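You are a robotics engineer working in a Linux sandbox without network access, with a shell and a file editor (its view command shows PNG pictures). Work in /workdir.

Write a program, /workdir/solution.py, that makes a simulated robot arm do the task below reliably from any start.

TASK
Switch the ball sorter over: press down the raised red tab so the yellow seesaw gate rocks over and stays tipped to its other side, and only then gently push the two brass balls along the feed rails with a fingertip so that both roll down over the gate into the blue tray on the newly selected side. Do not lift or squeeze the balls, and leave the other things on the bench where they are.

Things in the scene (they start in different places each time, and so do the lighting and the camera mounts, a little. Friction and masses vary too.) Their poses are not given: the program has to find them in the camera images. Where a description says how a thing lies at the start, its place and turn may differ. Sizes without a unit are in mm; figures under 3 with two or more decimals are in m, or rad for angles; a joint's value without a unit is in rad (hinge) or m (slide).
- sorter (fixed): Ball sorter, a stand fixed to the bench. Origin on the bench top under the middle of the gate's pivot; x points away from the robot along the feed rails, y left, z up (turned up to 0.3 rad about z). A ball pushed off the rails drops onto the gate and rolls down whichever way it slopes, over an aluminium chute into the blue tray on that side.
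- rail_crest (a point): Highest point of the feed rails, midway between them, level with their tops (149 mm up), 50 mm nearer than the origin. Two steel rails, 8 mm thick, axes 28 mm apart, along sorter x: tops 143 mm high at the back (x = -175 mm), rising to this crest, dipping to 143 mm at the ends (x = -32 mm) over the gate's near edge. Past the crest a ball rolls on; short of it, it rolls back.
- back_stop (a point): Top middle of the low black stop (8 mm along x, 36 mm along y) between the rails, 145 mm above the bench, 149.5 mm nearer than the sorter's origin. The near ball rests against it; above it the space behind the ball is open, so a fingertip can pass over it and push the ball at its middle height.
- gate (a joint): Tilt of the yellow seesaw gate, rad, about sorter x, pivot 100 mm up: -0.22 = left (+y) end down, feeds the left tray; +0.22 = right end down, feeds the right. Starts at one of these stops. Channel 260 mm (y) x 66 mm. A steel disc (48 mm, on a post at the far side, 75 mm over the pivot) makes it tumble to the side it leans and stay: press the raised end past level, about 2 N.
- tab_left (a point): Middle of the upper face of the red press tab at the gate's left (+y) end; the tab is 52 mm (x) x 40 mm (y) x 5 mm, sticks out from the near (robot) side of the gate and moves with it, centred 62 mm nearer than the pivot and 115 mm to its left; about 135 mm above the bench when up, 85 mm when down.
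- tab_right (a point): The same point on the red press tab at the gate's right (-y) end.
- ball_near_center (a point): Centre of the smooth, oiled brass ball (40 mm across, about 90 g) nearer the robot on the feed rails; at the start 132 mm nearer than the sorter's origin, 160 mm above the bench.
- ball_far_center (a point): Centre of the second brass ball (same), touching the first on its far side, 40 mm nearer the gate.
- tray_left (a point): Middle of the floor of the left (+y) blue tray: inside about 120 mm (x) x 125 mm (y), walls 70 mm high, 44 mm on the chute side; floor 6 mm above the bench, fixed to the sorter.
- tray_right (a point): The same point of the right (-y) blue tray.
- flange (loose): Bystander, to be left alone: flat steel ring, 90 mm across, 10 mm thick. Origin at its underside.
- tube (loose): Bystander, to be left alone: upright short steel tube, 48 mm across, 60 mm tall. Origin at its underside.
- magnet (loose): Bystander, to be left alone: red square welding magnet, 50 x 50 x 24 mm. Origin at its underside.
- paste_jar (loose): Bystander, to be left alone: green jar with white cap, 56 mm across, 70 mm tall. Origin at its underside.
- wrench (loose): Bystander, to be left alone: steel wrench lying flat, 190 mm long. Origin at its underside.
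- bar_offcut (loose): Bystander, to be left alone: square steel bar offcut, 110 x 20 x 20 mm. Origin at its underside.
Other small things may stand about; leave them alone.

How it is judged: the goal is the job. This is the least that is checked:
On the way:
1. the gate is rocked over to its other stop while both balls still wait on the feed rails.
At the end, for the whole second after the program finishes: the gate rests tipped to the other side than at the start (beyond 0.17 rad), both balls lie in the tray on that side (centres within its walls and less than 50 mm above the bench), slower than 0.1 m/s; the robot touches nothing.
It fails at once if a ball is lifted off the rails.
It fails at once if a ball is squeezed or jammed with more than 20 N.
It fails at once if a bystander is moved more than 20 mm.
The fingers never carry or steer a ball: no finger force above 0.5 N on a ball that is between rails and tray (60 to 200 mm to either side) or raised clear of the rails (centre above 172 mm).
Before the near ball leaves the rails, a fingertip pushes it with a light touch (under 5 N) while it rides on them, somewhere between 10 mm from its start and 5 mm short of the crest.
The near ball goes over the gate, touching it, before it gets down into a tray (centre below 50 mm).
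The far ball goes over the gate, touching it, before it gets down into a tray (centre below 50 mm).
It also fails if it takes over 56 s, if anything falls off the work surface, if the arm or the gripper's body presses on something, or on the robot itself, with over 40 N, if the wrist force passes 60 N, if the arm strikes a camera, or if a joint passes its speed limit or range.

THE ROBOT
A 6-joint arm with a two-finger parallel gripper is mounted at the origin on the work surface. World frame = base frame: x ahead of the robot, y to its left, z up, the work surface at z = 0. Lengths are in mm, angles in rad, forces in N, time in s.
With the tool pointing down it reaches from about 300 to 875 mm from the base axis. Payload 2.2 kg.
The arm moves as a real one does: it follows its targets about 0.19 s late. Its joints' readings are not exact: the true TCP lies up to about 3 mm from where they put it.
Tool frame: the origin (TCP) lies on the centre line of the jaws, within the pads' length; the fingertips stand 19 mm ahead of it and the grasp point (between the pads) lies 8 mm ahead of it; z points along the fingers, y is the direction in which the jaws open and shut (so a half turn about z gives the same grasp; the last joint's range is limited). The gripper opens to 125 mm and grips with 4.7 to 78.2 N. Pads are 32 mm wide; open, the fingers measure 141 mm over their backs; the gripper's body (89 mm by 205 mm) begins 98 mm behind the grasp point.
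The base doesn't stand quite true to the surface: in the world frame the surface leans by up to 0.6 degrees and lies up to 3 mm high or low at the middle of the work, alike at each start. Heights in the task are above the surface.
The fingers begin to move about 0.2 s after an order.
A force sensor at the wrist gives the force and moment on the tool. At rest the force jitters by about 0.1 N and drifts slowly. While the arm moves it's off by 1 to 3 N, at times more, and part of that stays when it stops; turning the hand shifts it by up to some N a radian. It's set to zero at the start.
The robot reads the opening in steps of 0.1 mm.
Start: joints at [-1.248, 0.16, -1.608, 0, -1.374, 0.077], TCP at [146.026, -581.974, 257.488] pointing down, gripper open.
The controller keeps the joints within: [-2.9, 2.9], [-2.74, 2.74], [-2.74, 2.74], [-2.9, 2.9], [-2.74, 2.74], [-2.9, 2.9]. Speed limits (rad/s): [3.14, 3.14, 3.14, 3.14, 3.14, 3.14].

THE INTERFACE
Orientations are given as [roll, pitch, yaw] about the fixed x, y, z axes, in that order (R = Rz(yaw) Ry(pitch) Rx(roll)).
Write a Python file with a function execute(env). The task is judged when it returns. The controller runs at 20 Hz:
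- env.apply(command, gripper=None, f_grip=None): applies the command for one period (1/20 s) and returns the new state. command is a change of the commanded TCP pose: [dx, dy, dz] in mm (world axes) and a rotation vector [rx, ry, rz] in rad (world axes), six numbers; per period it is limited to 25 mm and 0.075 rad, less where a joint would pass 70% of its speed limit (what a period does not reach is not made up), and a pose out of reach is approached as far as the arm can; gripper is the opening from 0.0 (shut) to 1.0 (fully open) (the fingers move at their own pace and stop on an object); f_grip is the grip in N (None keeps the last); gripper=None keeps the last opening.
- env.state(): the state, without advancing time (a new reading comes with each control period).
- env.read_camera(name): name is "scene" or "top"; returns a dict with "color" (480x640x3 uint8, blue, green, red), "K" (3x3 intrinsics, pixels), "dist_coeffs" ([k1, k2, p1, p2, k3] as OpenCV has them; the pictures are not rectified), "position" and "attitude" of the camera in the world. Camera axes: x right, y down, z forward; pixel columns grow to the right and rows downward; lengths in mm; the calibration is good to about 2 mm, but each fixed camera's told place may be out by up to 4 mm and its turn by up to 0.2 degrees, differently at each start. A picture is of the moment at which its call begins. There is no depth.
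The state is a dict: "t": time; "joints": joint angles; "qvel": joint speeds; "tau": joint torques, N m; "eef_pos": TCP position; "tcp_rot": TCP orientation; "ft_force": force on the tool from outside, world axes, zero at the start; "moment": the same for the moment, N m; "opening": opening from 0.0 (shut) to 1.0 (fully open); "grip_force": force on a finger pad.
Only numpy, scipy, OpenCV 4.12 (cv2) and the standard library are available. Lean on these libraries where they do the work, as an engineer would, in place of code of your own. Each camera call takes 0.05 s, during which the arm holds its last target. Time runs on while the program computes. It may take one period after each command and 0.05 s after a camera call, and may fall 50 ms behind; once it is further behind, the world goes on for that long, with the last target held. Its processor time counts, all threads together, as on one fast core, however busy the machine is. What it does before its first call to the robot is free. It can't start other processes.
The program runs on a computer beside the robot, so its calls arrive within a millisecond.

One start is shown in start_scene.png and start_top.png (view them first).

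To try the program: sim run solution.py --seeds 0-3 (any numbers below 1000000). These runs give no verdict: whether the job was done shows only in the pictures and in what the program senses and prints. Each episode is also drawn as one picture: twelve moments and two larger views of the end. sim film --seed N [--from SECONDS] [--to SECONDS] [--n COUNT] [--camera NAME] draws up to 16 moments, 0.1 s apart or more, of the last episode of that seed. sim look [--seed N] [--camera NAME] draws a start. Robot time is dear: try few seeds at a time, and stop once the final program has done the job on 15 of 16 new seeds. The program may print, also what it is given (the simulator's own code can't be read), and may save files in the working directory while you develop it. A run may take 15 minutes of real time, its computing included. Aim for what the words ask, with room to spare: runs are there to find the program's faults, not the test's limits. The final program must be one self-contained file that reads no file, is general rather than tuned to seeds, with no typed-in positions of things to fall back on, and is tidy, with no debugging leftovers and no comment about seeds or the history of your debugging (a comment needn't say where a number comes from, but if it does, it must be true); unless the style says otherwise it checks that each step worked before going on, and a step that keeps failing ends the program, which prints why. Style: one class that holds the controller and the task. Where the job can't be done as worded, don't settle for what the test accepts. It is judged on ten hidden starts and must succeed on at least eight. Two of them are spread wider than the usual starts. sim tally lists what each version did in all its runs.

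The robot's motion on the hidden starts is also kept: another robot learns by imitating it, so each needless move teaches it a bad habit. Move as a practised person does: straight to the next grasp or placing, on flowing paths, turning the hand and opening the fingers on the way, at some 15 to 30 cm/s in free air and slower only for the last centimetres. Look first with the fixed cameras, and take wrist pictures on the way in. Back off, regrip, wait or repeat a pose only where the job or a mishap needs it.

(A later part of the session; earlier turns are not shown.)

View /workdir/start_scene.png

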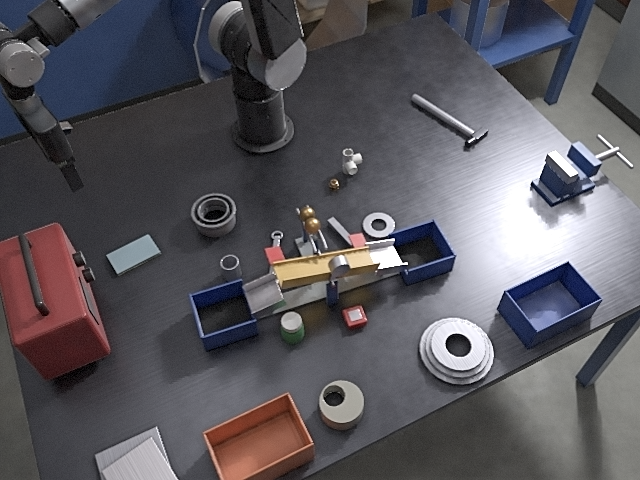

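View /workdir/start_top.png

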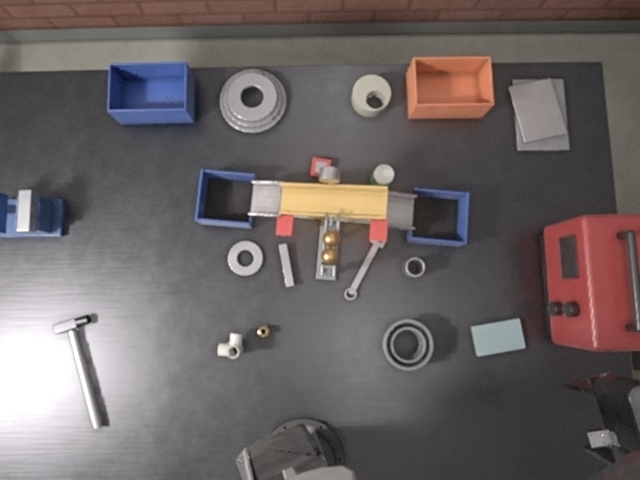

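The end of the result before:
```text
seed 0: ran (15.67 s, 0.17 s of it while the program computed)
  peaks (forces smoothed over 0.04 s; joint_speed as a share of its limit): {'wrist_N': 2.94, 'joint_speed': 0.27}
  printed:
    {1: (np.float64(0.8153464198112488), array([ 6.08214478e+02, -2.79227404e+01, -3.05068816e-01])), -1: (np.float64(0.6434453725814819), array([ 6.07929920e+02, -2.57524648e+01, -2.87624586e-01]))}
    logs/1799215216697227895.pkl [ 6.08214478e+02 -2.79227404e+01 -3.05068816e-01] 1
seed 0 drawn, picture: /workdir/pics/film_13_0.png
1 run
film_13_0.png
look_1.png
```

View /workdir/pics/film_13_0.png

```bash
cd /workdir; cat > show.py <<'E'
import pickle,glob,sys,cv2,numpy as np
from scipy.spatial.transform import Rotation as R
np.set_printoptions(precision=1,suppress=True,linewidth=200,floatmode='fixed')
f=sys.argv[1] if len(sys.argv)>1 else sorted(glob.glob('logs/*'))[-1]
d=pickle.load(open(f,'rb')); p=d['pose']; Z=R.from_euler('z',-p[2])
loc=lambda x:Z.apply(x-[p[0],p[1],19])
c=d['s0']['eef_pos'].copy(); prev=c.copy()
for i,(u,s) in enumerate(d['log']):
    c=c+u[:3]; v=np.linalg.norm(s['eef_pos']-prev)/.05; prev=s['eef_pos']
    if i%2==0: print('%.2f'%s['t'],loc(c),loc(s['eef_pos']),'v%4.0f'%v,'F',Z.apply(s['ft_force']),'rot',(Z*R.from_euler('xyz',s['tcp_rot'])*R.from_euler('xyz',[np.pi,0,-np.pi/2]).inv()).as_rotvec()*1e3,'%.2f'%s['opening'])
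ims=[]
for t,n,v in d['pics'][:12]:
    sl=np.s_[130:350,150:500] if n=='top' else np.s_[120:340,170:520]
    ims.append(cv2.resize(v['color'][sl],None,fx=1.4,fy=1.4,interpolation=cv2.INTER_CUBIC))
while len(ims)%4: ims.append(ims[0]*0)
cv2.imwrite('z.png',np.vstack([np.hstack(ims[i:i+4]) for i in range(0,len(ims),4)]))
E
python3 show.py
```

View /workdir/z.png

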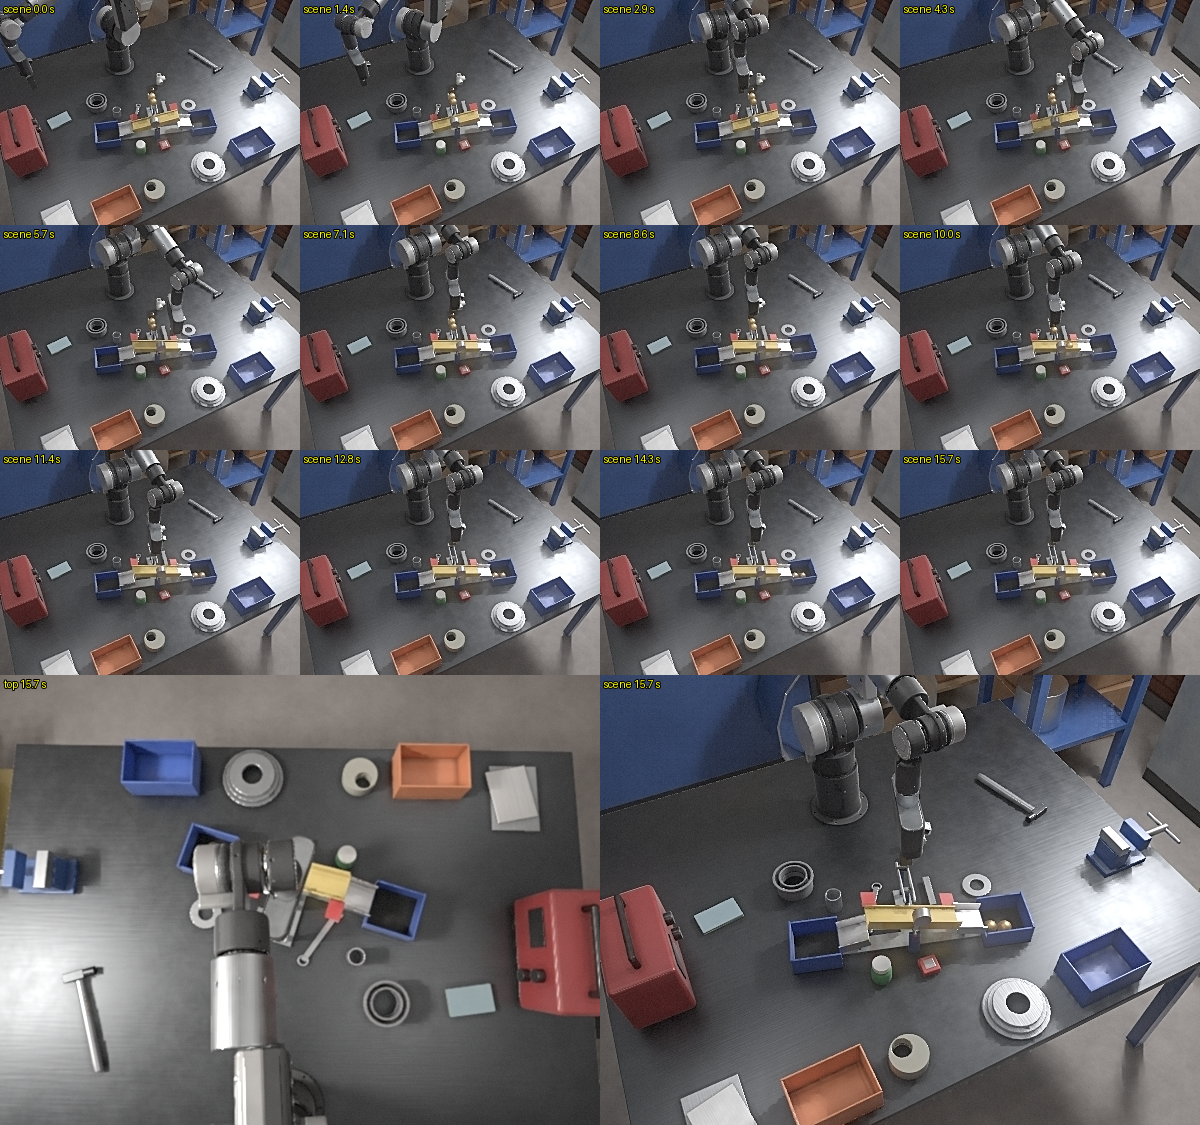

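```text
0.32 [-276.2 -660.8  232.9] [-276.7 -662.7  232.9] v   0 F [-0.1 -0.2  0.0] rot [ 10.7   1.5 550.3] 1.00
0.42 [-274.9 -656.0  232.8] [-276.8 -662.6  233.3] v   8 F [-0.9 -0.5 -0.6] rot [ 10.1   1.3 548.6] 1.00
0.52 [-271.7 -644.5  232.8] [-275.3 -661.5  235.8] v  38 F [-0.2 -0.7 -0.2] rot [  5.7   0.9 545.3] 0.95
0.62 [-267.0 -627.3  232.7] [-272.7 -655.1  237.1] v  86 F [-1.1 -1.1 -0.4] rot [  2.9   0.7 539.0] 0.76
0.72 [-260.7 -604.1  232.6] [-268.6 -642.4  237.6] v 150 F [-1.1 -2.1 -0.1] rot [  1.7   0.4 529.1] 0.54
0.82 [-253.3 -577.2  232.4] [-263.1 -623.8  238.0] v 208 F [-2.1 -1.7  0.7] rot [  0.8   0.3 514.7] 0.32
0.92 [-245.9 -550.2  232.2] [-256.3 -600.1  238.2] v 256 F [-0.1 -1.3 -1.9] rot [  0.4   0.0 497.1] 0.10
1.02 [-238.5 -523.2  232.0] [-248.9 -574.2  238.5] v 272 F [ 1.6  0.6 -0.3] rot [ -0.5  -0.3 477.6] 0.01
1.12 [-231.1 -496.2  231.8] [-241.5 -547.6  238.6] v 278 F [-0.9  0.5 -0.0] rot [ -1.3  -0.5 457.2] 0.00
1.22 [-223.7 -469.2  231.5] [-234.0 -520.8  238.5] v 278 F [ 1.7  1.0 -1.3] rot [ -2.4  -1.0 436.2] 0.00
1.32 [-216.3 -442.2  231.2] [-226.2 -494.2  238.3] v 277 F [-1.2 -0.6 -0.9] rot [ -4.0  -2.1 415.0] 0.00
1.42 [-208.9 -415.2  230.9] [-218.5 -467.4  238.1] v 280 F [ 0.0 -0.3 -1.7] rot [ -5.2  -3.0 393.7] 0.00
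1.52 [-201.5 -388.2  230.5] [-211.2 -440.4  237.9] v 280 F [ 1.2  1.6 -0.5] rot [ -5.5  -3.3 372.5] 0.00
1.62 [-194.1 -361.2  230.1] [-203.8 -413.5  237.5] v 280 F [0.1 1.1 0.9] rot [ -5.8  -3.6 351.2] 0.00
1.72 [-186.7 -334.2  229.6] [-196.4 -386.5  237.2] v 280 F [ 1.2  2.0 -0.3] rot [ -6.0  -3.8 329.9] 0.00
1.82 [-179.3 -307.2  229.1] [-189.0 -359.5  236.7] v 280 F [ 0.6  0.3 -1.3] rot [ -6.2  -4.0 308.6] 0.00
1.92 [-171.9 -280.2  228.5] [-181.7 -332.5  236.3] v 280 F [2.7 0.3 0.6] rot [ -6.3  -4.2 287.4] 0.00
2.02 [-164.5 -253.2  227.9] [-174.3 -305.6  235.7] v 280 F [ 1.7 -0.3  0.2] rot [ -6.4  -4.3 266.2] 0.00
2.12 [-157.1 -226.2  227.2] [-167.1 -278.6  235.2] v 279 F [ 0.8 -0.8  1.4] rot [ -6.3  -4.1 245.0] 0.00
2.22 [-149.7 -199.2  226.4] [-160.3 -251.6  234.7] v 278 F [ 0.4 -1.8  0.8] rot [ -6.3  -3.5 223.7] 0.00
2.32 [-142.3 -172.2  225.6] [-154.7 -224.5  233.0] v 277 F [0.1 1.4 1.7] rot [ -5.8  -0.0 202.5] 0.00
2.42 [-134.9 -145.2  224.6] [-147.4 -197.7  232.0] v 278 F [2.2 0.3 0.1] rot [ -6.1   0.2 181.3] 0.00
2.52 [-127.5 -118.2  223.5] [-140.1 -170.9  231.2] v 279 F [ 1.0 -1.1 -0.7] rot [ -6.5   0.3 160.1] 0.00
2.62 [-120.1  -91.3  222.4] [-132.8 -144.1  230.2] v 278 F [ 2.0 -0.7 -0.4] rot [ -6.9   0.7 138.8] 0.00
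2.72 [-112.8  -64.3  221.0] [-125.5 -117.2  229.2] v 279 F [ 2.3  2.0 -1.9] rot [ -7.3   1.0 117.6] 0.00
2.82 [-105.4  -37.3  219.4] [-118.1  -90.4  227.9] v 278 F [ 2.5  0.4 -0.2] rot [-7.7  1.4 96.3] 0.00
2.92 [-98.0 -10.4 217.6] [-110.8  -63.6  226.5] v 279 F [ 4.1  0.1 -0.5] rot [-8.2  1.8 75.0] 0.00
3.02 [-90.6  16.6 215.5] [-103.5  -36.7  224.8] v 279 F [ 2.4 -3.5  1.8] rot [-8.7  2.2 53.7] 0.00
3.12 [-83.2  43.4 212.8] [-96.2  -9.9 222.9] v 279 F [ 3.3 -0.0 -0.8] rot [-9.3  2.6 32.4] 0.00
3.22 [-75.9  70.2 209.2] [-88.8  16.9 220.5] v 279 F [ 2.6 -2.3  0.9] rot [-9.8  3.0 15.4] 0.00
3.32 [-68.7  96.7 203.6] [-81.4  43.7 217.5] v 279 F [ 4.9 -2.5 -0.2] rot [-10.3   3.2   7.0] 0.00
3.42 [-65.0 110.0 186.7] [-73.9  70.3 213.2] v 280 F [ 1.1 -1.3  1.7] rot [-10.3   2.7   3.8] 0.00
3.52 [-65.0 110.0 167.2] [-67.1  92.9 203.7] v 236 F [4.4 3.2 0.5] rot [-8.2 -0.7  5.1] 0.00
3.62 [-65.0 110.0 153.8] [-65.6 101.5 186.5] v 189 F [ 2.1 -0.0 -2.2] rot [-10.1   2.6   4.0] 0.00
3.72 [-65.0 110.0 146.3] [-64.2 103.9 171.1] v 148 F [ 2.7 -0.7 -0.7] rot [-10.4   2.7   1.6] 0.00
3.82 [-65.0 110.0 141.3] [-63.9 104.0 159.3] v 104 F [ 3.9 -0.2 -1.1] rot [-11.4   3.6   0.0] 0.00
3.92 [-65.0 110.0 136.3] [-62.9 104.6 152.5] v  61 F [ 3.1 -0.1 -1.1] rot [-10.6   1.8  -0.4] 0.00
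4.02 [-65.0 110.0 131.3] [-62.2 104.9 147.1] v  54 F [2.3 0.2 0.3] rot [-10.0   0.5  -0.6] 0.00
4.12 [-65.0 110.0 126.3] [-62.3 105.2 141.7] v  55 F [ 3.5 -1.0  0.0] rot [-10.1   0.6  -0.2] 0.00
4.22 [-65.0 110.0 121.3] [-62.4 105.3 136.3] v  53 F [ 3.4 -0.9  0.4] rot [-10.2   0.9   0.1] 0.00
4.32 [-65.0 110.0 116.3] [-62.2 105.8 131.5] v  48 F [ 3.1 -0.8  3.3] rot [-9.7  0.2  0.7] 0.00
4.42 [-65.0 110.0 111.3] [-62.2 106.0 126.3] v  53 F [ 2.1  2.3 -0.1] rot [-9.2  0.2  0.3] 0.00
4.52 [-65.0 110.0 106.3] [-62.5 105.5 120.9] v  54 F [ 3.6  0.5 -0.1] rot [-10.4   0.9   0.4] 0.00
4.62 [-65.0 110.0 101.3] [-62.8 105.2 115.7] v  51 F [ 2.7 -1.0  0.1] rot [-11.2   1.8   0.8] 0.00
4.72 [-65.0 110.0  97.3] [-62.9 105.3 110.6] v  51 F [ 2.5 -1.0  1.4] rot [-11.0   1.9   0.5] 0.00
4.82 [-65.0 110.0  97.0] [-63.1 105.1 105.9] v  46 F [ 3.0 -0.8 -0.8] rot [-11.5   2.4   0.7] 0.00
4.92 [-65.0 110.0  97.0] [-63.2 105.0 103.4] v  18 F [ 2.9 -0.3 -0.4] rot [-11.6   2.8   0.6] 0.00
5.02 [-65.0 110.0  97.0] [-62.7 105.3 103.1] v   6 F [ 2.9 -0.6 -0.2] rot [-10.9   1.5   0.6] 0.00
5.12 [-65.0 110.0  97.0] [-62.5 105.5 103.1] v   1 F [ 2.6 -0.6 -0.2] rot [-10.6   1.1   0.7] 0.00
5.22 [-65.0 110.0  97.0] [-62.5 105.5 103.0] v   1 F [ 2.9 -0.7  0.0] rot [-10.5   0.9   0.7] 0.00
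5.32 [-65.0 110.0  97.0] [-62.5 105.5 102.9] v   2 F [ 2.9 -0.6 -0.3] rot [-10.5   0.9   0.6] 0.00
5.52 [-65.0 110.0  97.8] [-62.7 105.3 102.7] v   3 F [ 2.7 -0.7  0.0] rot [-10.8   1.4   0.7] 0.00
5.62 [-65.0 110.0 103.8] [-62.7 105.3 102.6] v   0 F [ 2.7 -0.5  0.1] rot [-10.8   1.4   0.6] 0.00
5.72 [-65.4 110.0 115.7] [-64.1 104.5 103.6] v  34 F [ 3.4 -1.3 -0.9] rot [-12.4   4.3   0.5] 0.00
5.82 [-66.6 110.0 133.6] [-64.9 104.0 111.2] v 100 F [ 3.0 -1.2 -1.1] rot [-13.6   6.1   0.4] 0.00
5.92 [-70.1 110.0 153.3] [-64.1 104.6 126.4] v 165 F [ 4.1 -0.9  0.1] rot [-12.0   3.1   0.1] 0.00
6.02 [-80.2 109.3 170.0] [-65.2 105.3 145.1] v 193 F [ 3.2 -0.1  0.6] rot [-10.6   0.5   0.0] 0.00
6.12 [-98.2 104.4 176.7] [-70.2 105.4 163.4] v 189 F [ 3.1 -0.2  0.3] rot [-9.2 -2.1 -0.3] 0.00
6.22 [-117.0   98.2  179.2] [-80.9 104.2 178.1] v 182 F [ 4.2 -2.1  2.3] rot [-6.6 -6.7  0.1] 0.00
6.32 [-135.9   91.5  180.0] [-98.2  99.3 184.8] v 198 F [ 1.9 -1.9  1.5] rot [-6.8 -5.4  0.4] 0.00
6.42 [-154.4   84.1  179.8] [-116.8   93.3  187.9] v 197 F [ 1.2 -0.4 -0.8] rot [-7.0 -4.7  0.5] 0.00
6.52 [-171.7   74.2  178.8] [-135.5   86.5  189.1] v 200 F [ 1.4 -2.1 -0.8] rot [-6.8 -4.6  0.8] 0.00
6.62 [-186.2   60.6  176.4] [-153.5   78.2  189.1] v 198 F [ 2.2  0.2 -0.0] rot [-6.5 -4.7  1.4] 0.00
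6.72 [-194.2   43.0  172.2] [-169.8   67.4  188.0] v 195 F [ 3.9 -1.0  1.4] rot [-6.2 -5.2  2.1] 0.00
6.82 [-194.4   24.1  166.8] [-182.4   53.4  185.3] v 194 F [ 2.6 -0.5 -0.1] rot [-6.1 -4.7  4.6] 0.00
6.92 [-190.7   10.1  162.4] [-188.7   36.0  180.9] v 187 F [ 0.3 -0.8  1.1] rot [-7.0 -3.4  4.8] 0.00
7.02 [-185.2    3.1  159.9] [-188.6   19.6  175.6] v 168 F [ 2.2 -1.4  0.5] rot [-7.3 -3.2  3.0] 0.00
7.12 [-180.8    0.9  158.8] [-185.5    7.4  170.5] v 123 F [ 2.1 -0.9  0.1] rot [-8.3 -1.4  0.3] 0.00
7.22 [-176.1    0.0  158.1] [-181.1    0.8  167.3] v  78 F [ 3.0 -0.1  0.2] rot [-8.7 -0.8 -0.7] 0.00
7.32 [-175.0    0.0  158.0] [-178.5   -3.1  163.8] v  52 F [ 2.9 -0.7 -0.8] rot [-11.0   3.8  -0.6] 0.00
7.42 [-175.0    0.0  158.0] [-174.8   -4.0  163.4] v  32 F [ 2.7 -0.5 -0.1] rot [-10.8   2.7  -0.1] 0.00
7.52 [-175.0    0.0  158.0] [-173.6   -4.2  163.4] v   8 F [ 3.1 -0.4 -0.3] rot [-10.7   2.3   0.5] 0.00
7.62 [-175.0    0.0  158.0] [-173.2   -4.2  163.6] v   3 F [ 2.9 -0.2 -0.2] rot [-10.5   2.0   0.9] 0.00
7.72 [-175.0    0.0  158.0] [-173.0   -4.2  163.6] v   2 F [ 3.1 -0.0 -0.2] rot [-10.3   1.7   1.0] 0.00
7.82 [-175.0    0.0  158.0] [-172.8   -4.4  163.7] v   2 F [ 3.0  0.0 -0.3] rot [-10.5   1.4   1.0] 0.00
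7.92 [-175.0    0.0  158.0] [-172.8   -4.5  163.7] v   1 F [ 2.8  0.1 -0.1] rot [-10.5   1.5   0.8] 0.00
8.12 [-172.2    0.0  158.0] [-172.7   -4.5  163.6] v   1 F [ 2.7 -0.1 -0.1] rot [-10.5   1.6   0.7] 0.00
8.22 [-167.7    0.0  158.0] [-171.5   -4.5  163.7] v  18 F [ 2.0 -0.3  0.1] rot [-10.5   1.6   0.9] 0.00
8.32 [-163.2   -0.0  158.0] [-168.2   -4.5  163.7] v  37 F [ 2.5 -0.7  0.1] rot [-10.4   1.3   0.7] 0.00
8.42 [-158.7   -0.0  158.0] [-164.1   -4.5  163.6] v  42 F [ 2.4 -0.6  0.1] rot [-10.5   1.6   0.5] 0.00
8.52 [-154.2   -0.0  158.0] [-159.7   -4.6  163.5] v  43 F [ 2.1  0.0 -0.2] rot [-10.6   1.8   0.3] 0.00
8.62 [-149.7    0.0  158.0] [-155.5   -4.7  163.4] v  42 F [ 2.8 -1.5 -0.5] rot [-11.0   2.4   0.4] 0.00
8.72 [-145.2   -0.0  158.0] [-150.9   -4.6  163.5] v  46 F [ 2.8 -0.6  0.8] rot [-10.8   1.9   0.4] 0.00
8.82 [-140.7   -0.0  158.0] [-146.4   -4.6  163.5] v  44 F [ 2.3 -0.2 -0.8] rot [-10.7   1.8   0.4] 0.00
8.92 [-136.2    0.0  158.0] [-141.9   -4.6  163.5] v  45 F [ 2.1 -0.6  0.5] rot [-10.7   1.8   0.4] 0.00
9.02 [-131.7    0.0  158.0] [-137.4   -4.6  163.5] v  46 F [ 2.3 -0.7  0.4] rot [-10.6   1.7   0.5] 0.00
9.12 [-127.2   -0.0  158.0] [-132.9   -4.5  163.5] v  45 F [ 2.2 -1.0  0.4] rot [-10.6   1.8   0.4] 0.00
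9.22 [-122.7   -0.0  158.0] [-128.4   -4.6  163.6] v  46 F [ 2.4 -1.4 -0.4] rot [-10.8   1.7   0.5] 0.00
9.32 [-118.2    0.0  158.0] [-123.9   -4.6  163.6] v  45 F [ 2.6 -0.5 -0.3] rot [-10.8   1.7   0.5] 0.00
9.42 [-113.7    0.0  158.0] [-119.4   -4.6  163.5] v  45 F [ 2.5 -0.7  0.4] rot [-10.7   1.7   0.5] 0.00
9.52 [-109.2    0.0  158.0] [-114.9   -4.6  163.5] v  46 F [ 2.2 -0.5 -0.5] rot [-10.7   1.6   0.5] 0.00
9.62 [-104.7   -0.0  158.0] [-110.3   -4.6  163.6] v  45 F [ 3.6 -0.3  0.3] rot [-10.6   1.5   0.5] 0.00
9.72 [-100.2    0.0  158.0] [-105.9   -4.6  163.5] v  45 F [ 2.2 -0.9 -0.6] rot [-10.7   1.6   0.5] 0.00
9.82 [-95.7  -0.0 158.0] [-101.4   -4.6  163.5] v  45 F [ 3.0 -0.3 -0.4] rot [-10.7   1.7   0.5] 0.00
9.92 [-91.2   0.0 158.0] [-96.9  -4.6 163.5] v  45 F [ 2.4 -0.1 -0.5] rot [-10.6   1.7   0.5] 0.00
10.02 [-86.7   0.0 158.0] [-92.4  -4.6 163.5] v  45 F [ 1.9 -0.0 -0.9] rot [-10.6   1.6   0.5] 0.00
10.12 [-82.2   0.0 158.0] [-87.8  -4.5 163.5] v  46 F [ 3.4 -0.2 -0.6] rot [-10.6   1.5   0.5] 0.00
10.22 [-77.7  -0.0 158.0] [-83.2  -4.5 163.5] v  46 F [ 1.8 -0.4 -0.2] rot [-10.4   1.3   0.5] 0.00
10.32 [-73.2   0.0 158.0] [-78.6  -4.4 163.5] v  46 F [ 2.7 -1.0 -0.1] rot [-10.3   1.0   0.5] 0.00
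10.42 [-68.7   0.0 158.0] [-73.9  -4.4 163.5] v  47 F [ 2.6 -0.2  0.3] rot [-10.1   0.5   0.5] 0.00
10.52 [-65.1   0.0 158.0] [-69.3  -4.3 163.5] v  47 F [ 3.0 -0.6 -0.1] rot [-9.9  0.1  0.5] 0.00
10.62 [-65.0   0.0 158.0] [-65.4  -4.5 163.5] v  37 F [ 3.7 -0.9 -0.1] rot [-10.4   0.6   0.3] 0.00
10.72 [-65.0   0.0 158.0] [-63.6  -4.7 163.4] v  12 F [ 3.1 -0.6  0.5] rot [-10.7   1.2   0.3] 0.00
10.82 [-65.0   0.0 158.0] [-63.1  -4.6 163.5] v   4 F [ 2.7 -0.7 -0.0] rot [-10.7   1.4   0.5] 0.00
10.92 [-65.0   0.0 158.0] [-62.9  -4.6 163.7] v   2 F [ 2.9 -0.4 -0.0] rot [-10.7   1.3   0.7] 0.00
11.02 [-65.0   0.0 158.0] [-62.8  -4.6 163.7] v   1 F [ 2.8 -0.4 -0.1] rot [-10.6   1.2   0.7] 0.00
11.12 [-65.0   0.0 158.0] [-62.7  -4.6 163.7] v   1 F [ 2.6 -0.6 -0.2] rot [-10.7   1.3   0.7] 0.00
11.32 [-65.3   0.0 158.7] [-62.7  -4.6 163.7] v   1 F [ 2.5 -0.6 -0.3] rot [-10.7   1.4   0.6] 0.00
11.42 [-67.5   0.0 164.3] [-63.0  -4.7 163.7] v   5 F [ 3.0 -0.9 -0.7] rot [-11.0   2.1   0.6] 0.00
11.52 [-72.0   0.0 175.4] [-64.8  -5.5 165.3] v  38 F [ 2.7 -0.8 -2.1] rot [-11.9   4.9   0.2] 0.00
11.62 [-77.6   0.0 189.3] [-67.4  -6.2 173.0] v  96 F [ 2.8 -1.7 -0.8] rot [-12.0   4.4  -1.3] 0.00
11.72 [-83.2  -0.0 203.2] [-71.4  -5.7 185.4] v 139 F [ 3.2 -1.7  0.1] rot [-11.2   2.3  -1.0] 0.00
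11.82 [-87.6   0.0 214.1] [-76.2  -5.1 199.4] v 148 F [ 2.1 -1.6  0.4] rot [-10.5   0.3  -0.3] 0.00
11.92 [-89.8  -0.0 219.4] [-80.9  -4.6 212.1] v 128 F [ 3.9 -0.4  1.3] rot [-10.0  -1.1   0.5] 0.00
12.02 [-90.0   0.0 220.0] [-84.3  -4.4 220.7] v  79 F [ 2.7 -1.2 -0.1] rot [-9.9 -1.6  0.9] 0.00
12.12 [-90.0   0.0 220.0] [-86.3  -4.5 224.1] v  28 F [ 3.0 -0.5  0.5] rot [-10.4  -0.5   0.9] 0.00
12.32 [-90.0   0.0 220.0] [-87.8  -4.8 224.7] v  18 F [ 2.8 -0.2 -0.4] rot [-11.1   2.5   0.4] 0.00
12.42 [-90.0   0.0 220.0] [-87.9  -4.8 224.8] v   2 F [ 2.4 -0.3 -0.4] rot [-11.1   2.6   0.4] 0.00
12.62 [-90.0   0.0 220.0] [-87.7  -4.6 225.5] v  11 F [ 2.9 -0.2  0.0] rot [-10.7   1.7   0.4] 0.00
12.72 [-90.0   0.0 220.0] [-87.7  -4.6 225.5] v   1 F [ 2.8 -0.3 -0.4] rot [-10.7   1.6   0.5] 0.00
12.92 [-90.0   0.0 220.0] [-87.7  -4.6 225.6] v   1 F [ 2.9 -0.3 -0.2] rot [-10.6   1.4   0.5] 0.00
13.02 [-90.0   0.0 220.0] [-87.7  -4.6 225.6] v   0 F [ 3.1 -0.2 -0.1] rot [-10.6   1.4   0.5] 0.00
13.22 [-90.0   0.0 220.0] [-87.8  -4.6 225.6] v   3 F [ 2.9 -0.3 -0.1] rot [-10.7   1.7   0.5] 0.00
13.32 [-90.0   0.0 220.0] [-87.8  -4.6 225.6] v   0 F [ 3.1 -0.5 -0.1] rot [-10.7   1.7   0.5] 0.00
13.52 [-90.0   0.0 220.0] [-87.8  -4.6 225.6] v   2 F [ 2.8 -0.2 -0.0] rot [-10.5   1.8   0.5] 0.00
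13.62 [-90.0   0.0 220.0] [-87.8  -4.6 225.6] v   0 F [ 2.8 -0.3 -0.2] rot [-10.5   1.8   0.5] 0.00
13.82 [-90.0   0.0 220.0] [-87.8  -4.6 225.6] v   0 F [ 3.0 -0.4 -0.2] rot [-10.5   1.8   0.5] 0.00
13.92 [-90.0   0.0 220.0] [-87.8  -4.6 225.6] v   0 F [ 2.7 -0.5 -0.3] rot [-10.5   1.8   0.5] 0.00
14.12 [-90.0   0.0 220.0] [-87.8  -4.6 225.6] v   0 F [ 3.0 -0.5 -0.1] rot [-10.5   1.8   0.5] 0.00
14.22 [-90.0   0.0 220.0] [-87.8  -4.6 225.6] v   0 F [ 2.8 -0.5 -0.1] rot [-10.5   1.8   0.5] 0.00
```

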